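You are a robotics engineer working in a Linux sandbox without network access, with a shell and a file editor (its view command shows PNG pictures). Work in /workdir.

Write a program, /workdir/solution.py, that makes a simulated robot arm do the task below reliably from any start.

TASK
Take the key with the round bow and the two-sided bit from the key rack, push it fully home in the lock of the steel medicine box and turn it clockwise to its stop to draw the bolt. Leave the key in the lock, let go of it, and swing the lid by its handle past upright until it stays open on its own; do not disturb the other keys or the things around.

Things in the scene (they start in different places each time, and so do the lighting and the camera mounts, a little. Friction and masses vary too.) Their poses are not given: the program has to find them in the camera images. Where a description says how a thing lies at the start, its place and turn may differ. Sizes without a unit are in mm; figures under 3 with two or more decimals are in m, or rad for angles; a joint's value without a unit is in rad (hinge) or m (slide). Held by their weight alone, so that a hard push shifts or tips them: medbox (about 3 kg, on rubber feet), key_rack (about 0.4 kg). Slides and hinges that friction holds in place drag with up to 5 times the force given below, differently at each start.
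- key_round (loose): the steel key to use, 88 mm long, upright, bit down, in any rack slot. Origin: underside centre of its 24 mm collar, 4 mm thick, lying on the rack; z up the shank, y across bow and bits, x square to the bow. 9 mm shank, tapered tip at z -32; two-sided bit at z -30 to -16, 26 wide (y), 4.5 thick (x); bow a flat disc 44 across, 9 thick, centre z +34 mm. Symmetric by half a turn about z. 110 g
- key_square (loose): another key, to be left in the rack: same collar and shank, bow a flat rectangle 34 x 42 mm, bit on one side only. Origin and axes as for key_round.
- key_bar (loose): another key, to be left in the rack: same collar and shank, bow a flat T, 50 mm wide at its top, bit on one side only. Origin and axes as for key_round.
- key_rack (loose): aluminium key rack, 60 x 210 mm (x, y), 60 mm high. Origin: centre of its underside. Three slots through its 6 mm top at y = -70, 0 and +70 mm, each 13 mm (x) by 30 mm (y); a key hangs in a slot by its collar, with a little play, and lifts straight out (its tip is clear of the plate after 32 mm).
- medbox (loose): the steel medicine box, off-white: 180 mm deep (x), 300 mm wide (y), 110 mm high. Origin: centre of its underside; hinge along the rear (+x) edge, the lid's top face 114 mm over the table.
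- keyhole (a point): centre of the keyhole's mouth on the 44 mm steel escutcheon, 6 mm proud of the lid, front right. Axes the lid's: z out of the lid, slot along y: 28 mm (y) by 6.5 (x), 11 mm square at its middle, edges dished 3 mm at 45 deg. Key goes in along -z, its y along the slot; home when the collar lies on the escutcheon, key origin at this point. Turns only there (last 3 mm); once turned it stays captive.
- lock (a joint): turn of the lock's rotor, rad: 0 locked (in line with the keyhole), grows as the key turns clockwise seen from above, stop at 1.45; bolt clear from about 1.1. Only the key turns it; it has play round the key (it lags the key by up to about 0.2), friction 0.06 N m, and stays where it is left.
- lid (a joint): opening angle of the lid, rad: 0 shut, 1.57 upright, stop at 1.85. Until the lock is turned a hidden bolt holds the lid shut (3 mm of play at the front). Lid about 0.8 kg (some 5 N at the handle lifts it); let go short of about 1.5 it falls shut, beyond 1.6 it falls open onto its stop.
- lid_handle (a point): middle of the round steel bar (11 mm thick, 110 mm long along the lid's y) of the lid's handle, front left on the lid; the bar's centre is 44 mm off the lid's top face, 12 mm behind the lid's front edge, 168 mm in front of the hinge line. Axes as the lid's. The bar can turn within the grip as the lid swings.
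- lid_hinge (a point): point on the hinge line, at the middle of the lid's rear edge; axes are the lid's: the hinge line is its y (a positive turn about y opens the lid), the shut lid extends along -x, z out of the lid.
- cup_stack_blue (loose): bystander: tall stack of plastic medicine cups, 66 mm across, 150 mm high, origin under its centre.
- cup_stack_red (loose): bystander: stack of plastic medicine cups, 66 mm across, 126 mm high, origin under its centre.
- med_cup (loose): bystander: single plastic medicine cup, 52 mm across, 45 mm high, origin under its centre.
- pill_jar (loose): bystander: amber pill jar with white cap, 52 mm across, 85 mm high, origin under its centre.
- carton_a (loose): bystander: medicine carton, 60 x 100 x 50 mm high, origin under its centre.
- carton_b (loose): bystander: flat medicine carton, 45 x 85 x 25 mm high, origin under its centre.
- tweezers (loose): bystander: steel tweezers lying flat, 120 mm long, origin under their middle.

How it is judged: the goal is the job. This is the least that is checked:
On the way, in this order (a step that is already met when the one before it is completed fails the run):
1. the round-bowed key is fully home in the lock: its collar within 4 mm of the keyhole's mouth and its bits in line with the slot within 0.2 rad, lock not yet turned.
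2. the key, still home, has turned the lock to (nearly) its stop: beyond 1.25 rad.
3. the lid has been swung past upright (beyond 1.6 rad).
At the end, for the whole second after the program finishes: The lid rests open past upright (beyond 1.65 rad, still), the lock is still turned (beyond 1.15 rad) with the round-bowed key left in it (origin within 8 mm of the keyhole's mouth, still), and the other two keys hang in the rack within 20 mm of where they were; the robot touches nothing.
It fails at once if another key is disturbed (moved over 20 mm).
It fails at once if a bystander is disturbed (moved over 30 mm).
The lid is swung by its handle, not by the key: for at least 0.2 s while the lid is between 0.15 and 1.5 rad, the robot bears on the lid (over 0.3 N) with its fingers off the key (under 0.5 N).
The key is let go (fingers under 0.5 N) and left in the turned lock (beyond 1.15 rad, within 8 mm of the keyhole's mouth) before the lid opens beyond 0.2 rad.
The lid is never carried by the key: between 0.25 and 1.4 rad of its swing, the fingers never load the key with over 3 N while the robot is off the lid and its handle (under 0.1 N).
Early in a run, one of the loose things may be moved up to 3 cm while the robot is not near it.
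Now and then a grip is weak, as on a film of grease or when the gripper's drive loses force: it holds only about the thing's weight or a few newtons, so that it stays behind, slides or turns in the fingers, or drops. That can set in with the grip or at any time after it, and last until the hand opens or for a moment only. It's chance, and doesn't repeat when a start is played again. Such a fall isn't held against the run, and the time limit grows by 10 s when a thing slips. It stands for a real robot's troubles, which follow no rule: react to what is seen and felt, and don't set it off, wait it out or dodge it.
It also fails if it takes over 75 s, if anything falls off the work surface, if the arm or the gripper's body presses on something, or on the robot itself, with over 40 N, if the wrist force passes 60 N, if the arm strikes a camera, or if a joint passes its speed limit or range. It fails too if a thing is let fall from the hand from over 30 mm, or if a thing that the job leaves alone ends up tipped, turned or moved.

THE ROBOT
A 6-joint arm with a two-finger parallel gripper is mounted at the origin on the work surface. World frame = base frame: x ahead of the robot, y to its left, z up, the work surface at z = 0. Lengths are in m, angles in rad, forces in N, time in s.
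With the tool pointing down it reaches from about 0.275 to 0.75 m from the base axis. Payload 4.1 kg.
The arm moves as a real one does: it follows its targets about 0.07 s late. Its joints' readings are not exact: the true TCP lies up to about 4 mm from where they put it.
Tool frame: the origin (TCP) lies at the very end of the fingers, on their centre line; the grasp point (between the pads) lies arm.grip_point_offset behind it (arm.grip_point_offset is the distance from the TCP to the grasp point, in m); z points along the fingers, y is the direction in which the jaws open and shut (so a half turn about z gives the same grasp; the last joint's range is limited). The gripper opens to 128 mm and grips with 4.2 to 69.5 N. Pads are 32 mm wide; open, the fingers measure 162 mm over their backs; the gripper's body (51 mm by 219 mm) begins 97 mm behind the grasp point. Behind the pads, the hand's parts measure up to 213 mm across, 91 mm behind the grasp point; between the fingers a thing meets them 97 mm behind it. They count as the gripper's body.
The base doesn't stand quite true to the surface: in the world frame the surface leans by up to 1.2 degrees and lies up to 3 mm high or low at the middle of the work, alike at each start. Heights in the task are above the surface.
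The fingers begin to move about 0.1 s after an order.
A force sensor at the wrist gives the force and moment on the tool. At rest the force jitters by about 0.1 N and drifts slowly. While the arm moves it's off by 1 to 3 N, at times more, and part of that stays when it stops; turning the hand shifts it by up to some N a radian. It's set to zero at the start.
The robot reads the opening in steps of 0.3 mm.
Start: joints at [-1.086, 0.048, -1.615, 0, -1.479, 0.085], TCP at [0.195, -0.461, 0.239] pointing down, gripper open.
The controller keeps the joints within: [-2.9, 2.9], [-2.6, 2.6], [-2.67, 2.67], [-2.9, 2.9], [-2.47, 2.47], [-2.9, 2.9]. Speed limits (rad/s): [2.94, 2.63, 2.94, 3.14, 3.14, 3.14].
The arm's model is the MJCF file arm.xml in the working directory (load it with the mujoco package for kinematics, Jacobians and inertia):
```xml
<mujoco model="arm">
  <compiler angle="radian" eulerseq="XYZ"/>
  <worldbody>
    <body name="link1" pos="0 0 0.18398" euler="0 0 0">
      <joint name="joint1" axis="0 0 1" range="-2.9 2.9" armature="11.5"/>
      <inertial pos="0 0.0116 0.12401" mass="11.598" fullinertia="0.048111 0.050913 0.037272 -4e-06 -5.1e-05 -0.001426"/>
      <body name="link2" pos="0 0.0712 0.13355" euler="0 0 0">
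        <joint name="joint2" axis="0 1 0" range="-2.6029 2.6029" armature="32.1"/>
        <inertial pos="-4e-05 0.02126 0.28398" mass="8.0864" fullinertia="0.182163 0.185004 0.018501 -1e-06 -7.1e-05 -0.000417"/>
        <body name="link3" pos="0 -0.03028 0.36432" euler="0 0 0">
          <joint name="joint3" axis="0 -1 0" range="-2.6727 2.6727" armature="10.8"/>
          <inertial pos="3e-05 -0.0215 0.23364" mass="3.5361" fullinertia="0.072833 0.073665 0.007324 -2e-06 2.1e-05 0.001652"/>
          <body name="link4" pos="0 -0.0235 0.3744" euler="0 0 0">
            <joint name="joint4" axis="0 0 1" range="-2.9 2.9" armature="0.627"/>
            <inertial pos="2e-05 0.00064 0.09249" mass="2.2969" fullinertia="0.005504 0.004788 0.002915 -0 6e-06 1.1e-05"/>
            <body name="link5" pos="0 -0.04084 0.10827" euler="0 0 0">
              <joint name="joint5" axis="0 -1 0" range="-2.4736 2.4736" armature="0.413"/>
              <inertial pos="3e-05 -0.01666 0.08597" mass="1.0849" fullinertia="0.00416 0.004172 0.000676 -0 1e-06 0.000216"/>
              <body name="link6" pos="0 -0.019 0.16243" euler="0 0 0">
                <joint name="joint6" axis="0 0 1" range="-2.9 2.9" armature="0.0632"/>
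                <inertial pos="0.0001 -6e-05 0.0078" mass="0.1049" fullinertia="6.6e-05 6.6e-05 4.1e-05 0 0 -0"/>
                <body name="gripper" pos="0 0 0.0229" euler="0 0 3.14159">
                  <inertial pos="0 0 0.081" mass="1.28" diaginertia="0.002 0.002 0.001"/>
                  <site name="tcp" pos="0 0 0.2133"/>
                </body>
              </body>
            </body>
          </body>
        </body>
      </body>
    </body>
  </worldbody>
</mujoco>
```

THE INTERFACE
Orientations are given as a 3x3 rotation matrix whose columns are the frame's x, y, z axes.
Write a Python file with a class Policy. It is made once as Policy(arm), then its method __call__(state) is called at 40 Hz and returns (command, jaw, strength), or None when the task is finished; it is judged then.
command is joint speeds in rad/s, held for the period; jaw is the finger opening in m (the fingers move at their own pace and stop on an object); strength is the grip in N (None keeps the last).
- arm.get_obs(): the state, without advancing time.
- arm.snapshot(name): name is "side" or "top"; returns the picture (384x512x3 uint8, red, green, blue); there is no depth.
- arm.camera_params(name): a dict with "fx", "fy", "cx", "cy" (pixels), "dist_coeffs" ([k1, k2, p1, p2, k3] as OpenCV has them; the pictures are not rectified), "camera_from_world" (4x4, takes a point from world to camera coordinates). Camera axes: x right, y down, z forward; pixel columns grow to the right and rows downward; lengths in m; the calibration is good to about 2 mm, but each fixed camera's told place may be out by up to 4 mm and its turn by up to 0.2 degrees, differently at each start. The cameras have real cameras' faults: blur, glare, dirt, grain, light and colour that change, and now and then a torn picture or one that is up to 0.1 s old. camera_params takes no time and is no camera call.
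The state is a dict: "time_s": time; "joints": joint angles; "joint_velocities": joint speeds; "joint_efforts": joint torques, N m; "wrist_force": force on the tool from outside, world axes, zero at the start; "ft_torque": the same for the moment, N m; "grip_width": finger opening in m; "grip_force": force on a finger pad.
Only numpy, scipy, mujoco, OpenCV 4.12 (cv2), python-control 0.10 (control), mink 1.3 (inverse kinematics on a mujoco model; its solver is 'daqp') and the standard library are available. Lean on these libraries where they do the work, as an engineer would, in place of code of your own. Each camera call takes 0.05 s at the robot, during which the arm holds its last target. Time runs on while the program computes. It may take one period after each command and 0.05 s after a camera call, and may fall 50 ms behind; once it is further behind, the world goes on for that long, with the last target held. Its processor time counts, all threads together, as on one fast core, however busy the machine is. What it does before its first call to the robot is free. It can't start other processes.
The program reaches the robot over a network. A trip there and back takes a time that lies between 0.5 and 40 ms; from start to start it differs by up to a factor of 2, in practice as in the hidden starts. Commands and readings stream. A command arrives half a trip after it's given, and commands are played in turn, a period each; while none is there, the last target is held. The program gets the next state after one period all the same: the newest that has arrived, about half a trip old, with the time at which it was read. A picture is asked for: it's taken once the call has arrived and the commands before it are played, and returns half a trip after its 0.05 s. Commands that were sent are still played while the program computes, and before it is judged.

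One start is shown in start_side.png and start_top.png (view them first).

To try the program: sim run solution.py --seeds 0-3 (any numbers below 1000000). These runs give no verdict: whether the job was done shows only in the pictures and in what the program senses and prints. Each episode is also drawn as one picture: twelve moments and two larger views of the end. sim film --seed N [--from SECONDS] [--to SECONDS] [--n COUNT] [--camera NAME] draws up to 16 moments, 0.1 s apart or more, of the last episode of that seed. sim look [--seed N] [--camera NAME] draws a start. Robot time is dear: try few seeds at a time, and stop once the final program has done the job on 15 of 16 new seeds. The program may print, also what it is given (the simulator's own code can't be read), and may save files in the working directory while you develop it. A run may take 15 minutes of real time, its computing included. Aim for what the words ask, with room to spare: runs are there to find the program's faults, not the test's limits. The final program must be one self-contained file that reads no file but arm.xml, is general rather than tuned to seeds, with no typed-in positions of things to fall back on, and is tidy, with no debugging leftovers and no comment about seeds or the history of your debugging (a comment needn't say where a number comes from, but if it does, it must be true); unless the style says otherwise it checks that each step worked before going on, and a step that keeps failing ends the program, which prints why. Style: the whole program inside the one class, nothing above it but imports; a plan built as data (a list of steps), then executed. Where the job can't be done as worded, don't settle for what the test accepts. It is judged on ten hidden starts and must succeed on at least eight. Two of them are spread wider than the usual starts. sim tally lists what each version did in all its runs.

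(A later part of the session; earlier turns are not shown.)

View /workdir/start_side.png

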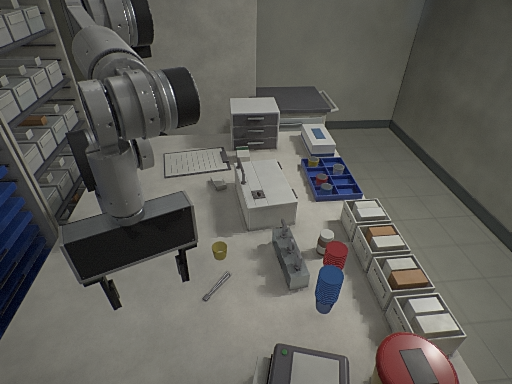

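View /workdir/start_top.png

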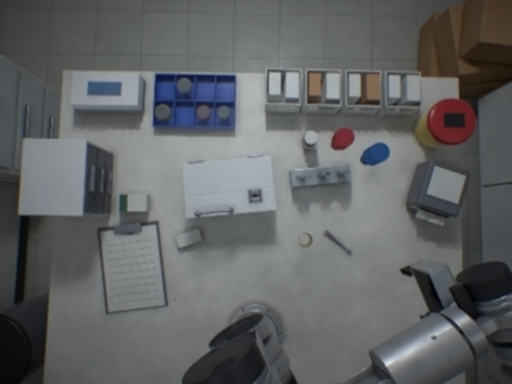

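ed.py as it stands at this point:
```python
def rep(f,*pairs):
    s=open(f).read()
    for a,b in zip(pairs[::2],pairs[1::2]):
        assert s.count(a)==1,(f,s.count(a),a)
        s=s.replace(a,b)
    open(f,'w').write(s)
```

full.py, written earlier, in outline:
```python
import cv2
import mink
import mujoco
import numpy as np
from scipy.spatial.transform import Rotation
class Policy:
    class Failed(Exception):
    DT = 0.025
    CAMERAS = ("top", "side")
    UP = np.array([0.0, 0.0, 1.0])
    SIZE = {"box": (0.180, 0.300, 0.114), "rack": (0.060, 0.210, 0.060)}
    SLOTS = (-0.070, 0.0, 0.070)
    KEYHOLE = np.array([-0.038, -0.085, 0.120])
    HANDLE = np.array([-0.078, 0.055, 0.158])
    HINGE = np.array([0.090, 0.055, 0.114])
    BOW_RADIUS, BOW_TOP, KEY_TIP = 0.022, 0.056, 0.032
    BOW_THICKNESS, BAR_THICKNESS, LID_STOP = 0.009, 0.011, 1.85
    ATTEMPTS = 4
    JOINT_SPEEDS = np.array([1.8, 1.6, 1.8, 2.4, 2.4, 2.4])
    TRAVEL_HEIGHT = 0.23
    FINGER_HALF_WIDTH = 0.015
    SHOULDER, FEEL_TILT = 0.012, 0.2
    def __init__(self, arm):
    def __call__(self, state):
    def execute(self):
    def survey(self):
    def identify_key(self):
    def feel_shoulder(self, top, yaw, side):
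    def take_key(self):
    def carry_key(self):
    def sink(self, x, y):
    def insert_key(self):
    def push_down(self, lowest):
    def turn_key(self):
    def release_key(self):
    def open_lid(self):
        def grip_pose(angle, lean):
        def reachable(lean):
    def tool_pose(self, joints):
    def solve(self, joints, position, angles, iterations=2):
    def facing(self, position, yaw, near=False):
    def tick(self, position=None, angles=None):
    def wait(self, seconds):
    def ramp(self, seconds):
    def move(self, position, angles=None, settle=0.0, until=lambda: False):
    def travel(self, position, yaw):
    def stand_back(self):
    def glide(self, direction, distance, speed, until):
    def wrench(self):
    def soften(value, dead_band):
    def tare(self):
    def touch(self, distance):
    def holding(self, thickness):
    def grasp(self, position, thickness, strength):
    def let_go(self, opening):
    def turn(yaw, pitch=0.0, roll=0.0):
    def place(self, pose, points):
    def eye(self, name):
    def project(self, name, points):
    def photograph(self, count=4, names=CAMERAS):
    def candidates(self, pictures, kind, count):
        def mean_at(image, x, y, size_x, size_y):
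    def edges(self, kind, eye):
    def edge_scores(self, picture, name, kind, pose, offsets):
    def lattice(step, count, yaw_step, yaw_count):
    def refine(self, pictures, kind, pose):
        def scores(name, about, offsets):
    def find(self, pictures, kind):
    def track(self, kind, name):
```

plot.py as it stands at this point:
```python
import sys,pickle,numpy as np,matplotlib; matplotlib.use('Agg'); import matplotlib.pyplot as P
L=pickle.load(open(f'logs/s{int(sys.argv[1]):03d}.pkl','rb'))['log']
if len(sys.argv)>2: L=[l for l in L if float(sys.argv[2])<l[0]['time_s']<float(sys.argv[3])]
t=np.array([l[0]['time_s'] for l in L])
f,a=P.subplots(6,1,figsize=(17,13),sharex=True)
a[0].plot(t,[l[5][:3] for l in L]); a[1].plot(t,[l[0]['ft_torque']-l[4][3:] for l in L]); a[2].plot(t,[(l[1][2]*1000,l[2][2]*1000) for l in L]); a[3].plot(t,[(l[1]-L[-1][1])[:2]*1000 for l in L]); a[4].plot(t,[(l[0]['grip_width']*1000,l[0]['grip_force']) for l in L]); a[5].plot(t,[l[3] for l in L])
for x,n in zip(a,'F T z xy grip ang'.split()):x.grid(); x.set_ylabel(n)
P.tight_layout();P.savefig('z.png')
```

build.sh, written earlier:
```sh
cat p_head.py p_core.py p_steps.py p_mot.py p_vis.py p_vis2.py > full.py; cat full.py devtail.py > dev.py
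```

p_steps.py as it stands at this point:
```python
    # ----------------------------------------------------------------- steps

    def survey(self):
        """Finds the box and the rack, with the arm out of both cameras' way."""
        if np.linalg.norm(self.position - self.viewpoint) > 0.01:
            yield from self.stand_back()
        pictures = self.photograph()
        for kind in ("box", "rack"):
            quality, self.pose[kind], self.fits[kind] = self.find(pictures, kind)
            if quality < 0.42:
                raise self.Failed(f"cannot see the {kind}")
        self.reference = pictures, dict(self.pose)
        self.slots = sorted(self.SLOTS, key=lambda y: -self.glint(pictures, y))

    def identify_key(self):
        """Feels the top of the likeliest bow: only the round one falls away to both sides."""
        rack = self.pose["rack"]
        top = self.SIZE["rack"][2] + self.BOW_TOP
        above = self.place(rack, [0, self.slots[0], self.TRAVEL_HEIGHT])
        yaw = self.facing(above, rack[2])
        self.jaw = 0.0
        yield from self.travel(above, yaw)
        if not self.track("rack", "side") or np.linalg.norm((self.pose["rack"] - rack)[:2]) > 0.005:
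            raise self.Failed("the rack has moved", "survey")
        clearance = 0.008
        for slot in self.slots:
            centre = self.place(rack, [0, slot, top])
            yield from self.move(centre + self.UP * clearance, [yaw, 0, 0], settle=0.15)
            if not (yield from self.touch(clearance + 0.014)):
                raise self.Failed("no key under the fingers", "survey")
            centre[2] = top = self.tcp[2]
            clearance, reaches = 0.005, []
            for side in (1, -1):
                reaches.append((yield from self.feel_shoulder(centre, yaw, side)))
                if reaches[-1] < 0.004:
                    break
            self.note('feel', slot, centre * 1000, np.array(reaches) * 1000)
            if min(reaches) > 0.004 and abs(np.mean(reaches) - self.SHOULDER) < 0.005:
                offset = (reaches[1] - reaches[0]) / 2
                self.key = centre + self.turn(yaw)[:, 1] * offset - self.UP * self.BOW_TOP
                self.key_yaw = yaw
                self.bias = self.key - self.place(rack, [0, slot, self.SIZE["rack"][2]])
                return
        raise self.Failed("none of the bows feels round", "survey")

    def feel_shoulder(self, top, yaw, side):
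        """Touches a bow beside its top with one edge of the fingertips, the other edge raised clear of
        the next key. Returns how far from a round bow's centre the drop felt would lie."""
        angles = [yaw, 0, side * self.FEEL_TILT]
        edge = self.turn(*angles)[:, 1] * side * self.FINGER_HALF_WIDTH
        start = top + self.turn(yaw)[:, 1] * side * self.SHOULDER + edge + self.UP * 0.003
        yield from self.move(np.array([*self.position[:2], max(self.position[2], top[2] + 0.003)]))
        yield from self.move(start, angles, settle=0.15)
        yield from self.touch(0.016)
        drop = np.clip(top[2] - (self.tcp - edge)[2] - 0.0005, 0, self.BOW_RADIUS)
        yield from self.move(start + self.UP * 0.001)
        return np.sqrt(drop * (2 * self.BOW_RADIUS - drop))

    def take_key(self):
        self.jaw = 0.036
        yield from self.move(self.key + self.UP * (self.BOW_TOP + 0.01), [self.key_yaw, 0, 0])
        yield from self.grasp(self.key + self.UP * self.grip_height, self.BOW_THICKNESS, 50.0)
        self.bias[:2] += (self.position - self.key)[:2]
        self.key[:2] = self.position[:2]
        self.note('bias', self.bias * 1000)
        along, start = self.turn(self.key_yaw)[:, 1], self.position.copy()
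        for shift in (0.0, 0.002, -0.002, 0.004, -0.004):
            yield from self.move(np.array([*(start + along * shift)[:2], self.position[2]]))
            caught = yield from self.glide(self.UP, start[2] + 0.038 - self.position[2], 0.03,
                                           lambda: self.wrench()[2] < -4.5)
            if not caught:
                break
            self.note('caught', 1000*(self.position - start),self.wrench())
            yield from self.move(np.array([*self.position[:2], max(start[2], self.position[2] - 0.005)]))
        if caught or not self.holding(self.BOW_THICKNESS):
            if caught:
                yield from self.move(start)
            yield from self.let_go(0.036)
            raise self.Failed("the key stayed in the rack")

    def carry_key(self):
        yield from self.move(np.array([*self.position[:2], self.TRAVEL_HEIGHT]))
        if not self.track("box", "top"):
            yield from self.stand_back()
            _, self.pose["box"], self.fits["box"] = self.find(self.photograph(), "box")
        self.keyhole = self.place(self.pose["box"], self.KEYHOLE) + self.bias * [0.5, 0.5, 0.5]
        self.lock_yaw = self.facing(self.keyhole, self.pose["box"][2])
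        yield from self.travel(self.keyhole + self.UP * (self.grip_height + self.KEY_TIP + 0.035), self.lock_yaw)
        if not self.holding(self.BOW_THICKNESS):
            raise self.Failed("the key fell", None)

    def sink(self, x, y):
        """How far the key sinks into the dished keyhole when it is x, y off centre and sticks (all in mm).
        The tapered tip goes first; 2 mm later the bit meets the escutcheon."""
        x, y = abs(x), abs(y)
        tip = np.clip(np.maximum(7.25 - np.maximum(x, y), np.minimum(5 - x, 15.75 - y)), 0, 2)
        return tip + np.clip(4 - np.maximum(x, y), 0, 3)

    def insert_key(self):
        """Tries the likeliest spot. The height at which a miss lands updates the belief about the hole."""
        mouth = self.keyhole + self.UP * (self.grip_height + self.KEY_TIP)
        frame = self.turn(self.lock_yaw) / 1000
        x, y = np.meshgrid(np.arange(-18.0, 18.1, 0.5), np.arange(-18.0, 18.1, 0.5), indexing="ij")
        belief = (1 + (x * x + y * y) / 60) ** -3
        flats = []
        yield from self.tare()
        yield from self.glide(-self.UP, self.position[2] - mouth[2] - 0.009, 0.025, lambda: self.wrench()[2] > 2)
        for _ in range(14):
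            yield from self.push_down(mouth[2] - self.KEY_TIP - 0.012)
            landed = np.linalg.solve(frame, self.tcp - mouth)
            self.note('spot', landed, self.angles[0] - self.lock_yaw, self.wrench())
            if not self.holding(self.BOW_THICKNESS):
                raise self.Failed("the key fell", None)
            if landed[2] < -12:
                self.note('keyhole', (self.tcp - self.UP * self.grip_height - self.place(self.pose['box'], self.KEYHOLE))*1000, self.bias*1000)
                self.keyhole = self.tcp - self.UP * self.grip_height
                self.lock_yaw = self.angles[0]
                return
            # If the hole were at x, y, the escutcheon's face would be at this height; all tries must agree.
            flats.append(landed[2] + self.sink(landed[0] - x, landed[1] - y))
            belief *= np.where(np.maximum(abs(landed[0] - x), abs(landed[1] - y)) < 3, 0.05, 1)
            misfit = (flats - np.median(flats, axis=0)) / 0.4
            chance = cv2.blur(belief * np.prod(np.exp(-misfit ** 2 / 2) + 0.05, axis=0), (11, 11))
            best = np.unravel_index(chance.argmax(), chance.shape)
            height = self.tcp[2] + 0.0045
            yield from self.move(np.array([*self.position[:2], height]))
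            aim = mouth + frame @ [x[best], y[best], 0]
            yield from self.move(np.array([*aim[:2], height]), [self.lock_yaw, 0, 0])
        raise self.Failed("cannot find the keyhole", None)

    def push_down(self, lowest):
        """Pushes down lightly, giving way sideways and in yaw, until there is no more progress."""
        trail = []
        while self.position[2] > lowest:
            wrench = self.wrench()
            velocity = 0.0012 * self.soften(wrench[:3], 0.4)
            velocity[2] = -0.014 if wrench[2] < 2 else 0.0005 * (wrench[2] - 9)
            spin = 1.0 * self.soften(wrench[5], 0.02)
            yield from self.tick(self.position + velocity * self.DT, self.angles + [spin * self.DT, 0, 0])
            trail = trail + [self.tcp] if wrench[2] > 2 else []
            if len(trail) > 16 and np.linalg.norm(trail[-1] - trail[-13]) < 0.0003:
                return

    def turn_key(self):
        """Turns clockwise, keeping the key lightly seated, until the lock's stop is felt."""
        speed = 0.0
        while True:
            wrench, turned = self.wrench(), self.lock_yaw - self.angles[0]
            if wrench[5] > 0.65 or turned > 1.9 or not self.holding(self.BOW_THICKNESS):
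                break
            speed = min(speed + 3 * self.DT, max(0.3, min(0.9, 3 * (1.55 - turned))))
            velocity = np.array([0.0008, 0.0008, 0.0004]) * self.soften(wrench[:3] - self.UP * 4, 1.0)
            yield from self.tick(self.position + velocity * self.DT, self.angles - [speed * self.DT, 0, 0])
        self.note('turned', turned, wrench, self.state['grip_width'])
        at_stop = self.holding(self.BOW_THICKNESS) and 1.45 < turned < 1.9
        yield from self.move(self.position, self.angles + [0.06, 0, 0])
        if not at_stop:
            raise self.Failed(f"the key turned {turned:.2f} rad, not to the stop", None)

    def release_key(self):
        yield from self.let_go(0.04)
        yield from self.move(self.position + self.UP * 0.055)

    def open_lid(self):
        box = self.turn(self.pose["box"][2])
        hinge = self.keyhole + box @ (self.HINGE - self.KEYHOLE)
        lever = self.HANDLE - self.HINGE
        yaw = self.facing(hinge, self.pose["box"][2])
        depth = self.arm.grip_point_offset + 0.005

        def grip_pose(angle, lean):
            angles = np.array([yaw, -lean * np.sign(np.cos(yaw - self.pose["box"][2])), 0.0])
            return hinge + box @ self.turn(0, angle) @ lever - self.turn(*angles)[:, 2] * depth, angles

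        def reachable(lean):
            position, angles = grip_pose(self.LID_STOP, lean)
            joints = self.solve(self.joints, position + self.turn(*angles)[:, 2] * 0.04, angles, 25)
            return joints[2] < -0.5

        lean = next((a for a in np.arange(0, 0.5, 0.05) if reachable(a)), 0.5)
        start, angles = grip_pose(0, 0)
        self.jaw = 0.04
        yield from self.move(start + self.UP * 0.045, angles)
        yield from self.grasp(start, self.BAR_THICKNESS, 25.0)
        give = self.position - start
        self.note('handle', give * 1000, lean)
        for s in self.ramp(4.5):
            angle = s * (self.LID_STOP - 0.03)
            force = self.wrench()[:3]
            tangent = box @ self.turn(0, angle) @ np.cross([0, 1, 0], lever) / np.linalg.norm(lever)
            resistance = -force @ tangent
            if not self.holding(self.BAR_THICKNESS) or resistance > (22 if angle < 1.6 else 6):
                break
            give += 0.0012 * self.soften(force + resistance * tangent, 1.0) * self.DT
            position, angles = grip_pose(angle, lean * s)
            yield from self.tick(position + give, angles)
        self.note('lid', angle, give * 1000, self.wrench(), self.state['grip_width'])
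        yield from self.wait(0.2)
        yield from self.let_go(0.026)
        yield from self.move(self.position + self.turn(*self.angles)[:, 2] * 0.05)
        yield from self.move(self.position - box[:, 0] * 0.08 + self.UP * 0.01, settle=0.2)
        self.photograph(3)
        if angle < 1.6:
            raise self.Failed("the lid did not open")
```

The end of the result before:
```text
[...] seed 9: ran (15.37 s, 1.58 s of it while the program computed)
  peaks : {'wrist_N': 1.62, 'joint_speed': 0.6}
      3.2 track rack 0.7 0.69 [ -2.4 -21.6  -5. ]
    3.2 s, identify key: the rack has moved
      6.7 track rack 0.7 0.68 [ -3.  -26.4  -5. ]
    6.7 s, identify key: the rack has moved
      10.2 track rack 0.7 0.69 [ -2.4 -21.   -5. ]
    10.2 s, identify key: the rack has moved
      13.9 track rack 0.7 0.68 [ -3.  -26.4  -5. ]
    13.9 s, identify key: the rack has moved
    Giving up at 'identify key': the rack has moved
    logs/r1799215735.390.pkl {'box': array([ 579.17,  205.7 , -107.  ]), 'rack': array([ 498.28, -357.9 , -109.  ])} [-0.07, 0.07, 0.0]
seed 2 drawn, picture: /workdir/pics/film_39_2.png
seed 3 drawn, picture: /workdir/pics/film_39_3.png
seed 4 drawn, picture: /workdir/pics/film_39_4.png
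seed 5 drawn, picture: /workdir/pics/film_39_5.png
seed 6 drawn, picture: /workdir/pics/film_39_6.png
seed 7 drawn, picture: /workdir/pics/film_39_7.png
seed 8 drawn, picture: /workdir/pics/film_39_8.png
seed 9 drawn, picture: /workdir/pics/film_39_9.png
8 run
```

```bash
cd /workdir; python - <<'E'
s=open('p_vis2.py').read(); b=s.index('    def glint')
s='''    def relief(self, pictures, name, pose, height, size, cell=0.002):
        """The fine detail of a level patch round a pose, as if seen from straight above."""
        axes = [np.arange(-round(s / 2 / cell), round(s / 2 / cell) + 1) * cell for s in size]
        grid = np.stack(np.meshgrid(*axes, [height], indexing="ij"), -1)[:, :, 0]
        detail = np.tanh((pictures[name] - cv2.GaussianBlur(pictures[name], (0, 0), 2.5)) / 0.06)
        return cv2.remap(detail, self.project(name, self.place(pose, grid)), None, cv2.INTER_LINEAR)

    def displacement(self, kind, name):
        """How far (x, y, yaw) a thing has been nudged since the survey, judged with the one camera that
        the arm leaves a clear view; None if the thing no longer shows."""
        pictures, pose, cell = self.photograph(3, [name]), self.fits[kind][name], 0.0015
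        size, height = np.array(self.SIZE[kind][:2]) + 0.012, self.SIZE[kind][2]
        template = self.relief(self.reference, name, pose, height, size, cell)
        matches = []
        for yaw in np.arange(-4, 5) * 0.03:
            area = self.relief(pictures, name, pose + [0, 0, yaw], height, size + 0.084, cell)
            match = cv2.matchTemplate(area, template, cv2.TM_CCOEFF_NORMED)
            shift = (np.unravel_index(match.argmax(), match.shape) - (np.array(match.shape) - 1) / 2) * cell
            matches.append((match.max(), *(self.turn(pose[2] + yaw)[:2, :2] @ shift), yaw))
        score, *shift = max(matches)
        self.note('track', kind, round(score, 2), np.array(shift) * 1000)
        return np.array(shift) if score > 0.4 else None

'''+s[b:]
open('p_vis2.py','w').write(s)
from ed import rep
rep('p_steps.py','''        if not self.track("rack", "side") or np.linalg.norm((self.pose["rack"] - rack)[:2]) > 0.005:
''','''        shift = self.displacement("rack", "side")
        if shift is None or np.linalg.norm(shift * [1, 1, 0.1]) > 0.005:
''',"self.reference = pictures, dict(self.pose)","self.reference = pictures",'''        if not self.track("box", "top"):
            yield from self.stand_back()
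            _, self.pose["box"], self.fits["box"] = self.find(self.photograph(), "box")
''','''        shift = self.displacement("box", "top")
        if shift is None:
            yield from self.stand_back()
            self.box = self.find(self.photograph(), "box")[1]
        else:
            self.box = self.pose["box"] + shift
''')
s=open('p_steps.py').read(); i=s.index('self.keyhole = self.place(self.pose["box"]'); s=s[:i]+s[i:].replace('self.pose["box"]','self.box').replace("self.pose['box']",'self.box'); open('p_steps.py','w').write(s)
E
sh build.sh; cat > t3.py <<'E'
from full import *
import pickle,glob,time
np.set_printoptions(precision=1,suppress=True,linewidth=200)
class A:
    def __init__(s,S,t): s.S=[x for x in S if x[0]==t]; s.i=0
    def snapshot(s,n): s.i+=1; l=[x[2] for x in s.S if x[1]==n]; return l[s.i%len(l)]
def ld(f):
    d=pickle.load(open(f,'rb')); p=Policy.__new__(Policy); p.cameras=d['cam']; p.pose={};p.fits={}; S=d['shots']; p.arm=A(S,S[0][0]); p.reference=p.photograph()
    for k in('box','rack'): _,p.pose[k],p.fits[k]=p.find(p.reference,k)
    return p,d
if __name__=='__main__':
  for f in sorted(glob.glob('logs/s*.pkl')):
    p,d=ld(f); S=d['shots']; print(f,p.pose['rack']*1000)
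    for t,n in sorted({x[:2] for x in S if x[0]>0}):
        p.arm=A(S,t); p.note=lambda *a:print('   ',t,n,*a)
        if n=='top' and 12<t<30: p.displacement('box',n)
        elif n=='side' or t>30: p.displacement('rack',n)
E
python t3.py; python plot.py 3 11 28; cp z.png z3.png; python plot.py 5 12 22
```

View /workdir/z3.png

View /workdir/z.png

```text
logs/s000.pkl [ 626.2 -255.1   19. ]
    3.0167 side track rack 0.99 [0. 0. 0.]
    16.3833 side track rack 0.74 [  1.5  -0.  -30. ]
    16.3833 top track box 0.94 [  2.5 -17.4   0. ]
    19.3667 side track rack 0.76 [  1.5  -0.  -30. ]
    19.3667 top track box 0.95 [  2.5 -17.4   0. ]
logs/s001.pkl [ 524.1 -390.1 -453. ]
    2.9167 side track rack 0.91 [0. 0. 0.]
    22.225 side track rack 0.43 [0. 0. 0.]
    22.225 top track box 0.94 [ 22.8 -10.2   0. ]
    23.8583 side track rack 0.82 [0. 0. 0.]
    23.8583 top track box 0.94 [ 22.8 -10.2   0. ]
logs/s002.pkl [ 403.4 -177.5   25. ]
    3.0667 side track rack 0.99 [0. 0. 0.]
    16.2 top track box 0.89 [15.2  9.8  0. ]
    39.175 side track rack 0.85 [9.  0.2 0. ]
    39.175 top track rack 0.45 [10.5  0.3  0. ]
logs/s003.pkl [ 406.1 -380.8 -132. ]
    2.9333 side track rack 0.65 [0. 0. 0.]
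    16.4333 top track box 0.89 [21.3 -8.3  0. ]
    41.6167 side track rack 0.84 [ 3.  -0.3 30. ]
    41.6167 top track rack 0.71 [ 3.  -0.2 60. ]
logs/s004.pkl [ 625.7 -323.   -66. ]
    3.1417 side track rack 0.91 [0. 0. 0.]
    16.55 top track box 0.82 [18.2 -9.3  0. ]
    37.4833 side track rack 0.69 [-1.5  0.1  0. ]
    37.4833 top track rack 0.8 [-1.5  0.1  0. ]
logs/s005.pkl [ 507.5 -377.9  288. ]
    3.2833 side track rack 0.99 [0. 0. 0.]
    20.9833 top track box 0.94 [-26.4  12.2   0. ]
    42.6667 side track rack 0.82 [0. 0. 0.]
    42.6667 top track rack 0.73 [0. 0. 0.]
logs/s006.pkl [ 508.  -360.2 -227. ]
    2.95 side track rack 0.63 [0. 0. 0.]
    4.4333 side track rack 0.98 [0. 0. 0.]
    6.5 side track rack 0.65 [0. 0. 0.]
    19.9083 top track box 0.72 [23.9 -2.4  0. ]
    46.1917 side track rack 0.73 [0. 0. 0.]
    46.1917 top track rack 0.79 [ 1.5 -0.3 30. ]
logs/s007.pkl [ 620.2 -232.2 -107. ]
    3.0167 side track rack 0.99 [0. 0. 0.]
    20.775 top track box 0.88 [-13.2  -7.2   0. ]
    41.8083 side track rack 0.86 [0. 0. 0.]
    41.8083 top track rack 0.88 [0. 0. 0.]
logs/s008.pkl [ 527.8 -394.7 -372. ]
    2.7583 side track rack 0.72 [0. 0. 0.]
    4.2417 side track rack 0.9 [0. 0. 0.]
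    6.2417 side track rack 0.64 [0. 0. 0.]
    7.725 side track rack 0.91 [0. 0. 0.]
    9.7333 side track rack 0.64 [0. 0. 0.]
    23.2417 top track box 0.85 [16.3  3.1  0. ]
    48.775 side track rack 0.6 [ 4.3 -1.4 60. ]
    48.775 top track rack 0.71 [ 3.8 -2.8 60. ]
logs/s009.pkl [ 501.3 -331.5 -104. ]
    3.2 side track rack 0.78 [0. 0. 0.]
    4.6833 side track rack 1.0 [0. 0. 0.]
    6.7167 side track rack 0.79 [0. 0. 0.]
    8.2 side track rack 1.0 [0. 0. 0.]
    10.2333 side track rack 0.79 [0. 0. 0.]
    11.7083 side track rack 1.0 [0. 0. 0.]
    13.9167 side track rack 0.79 [0. 0. 0.]
```

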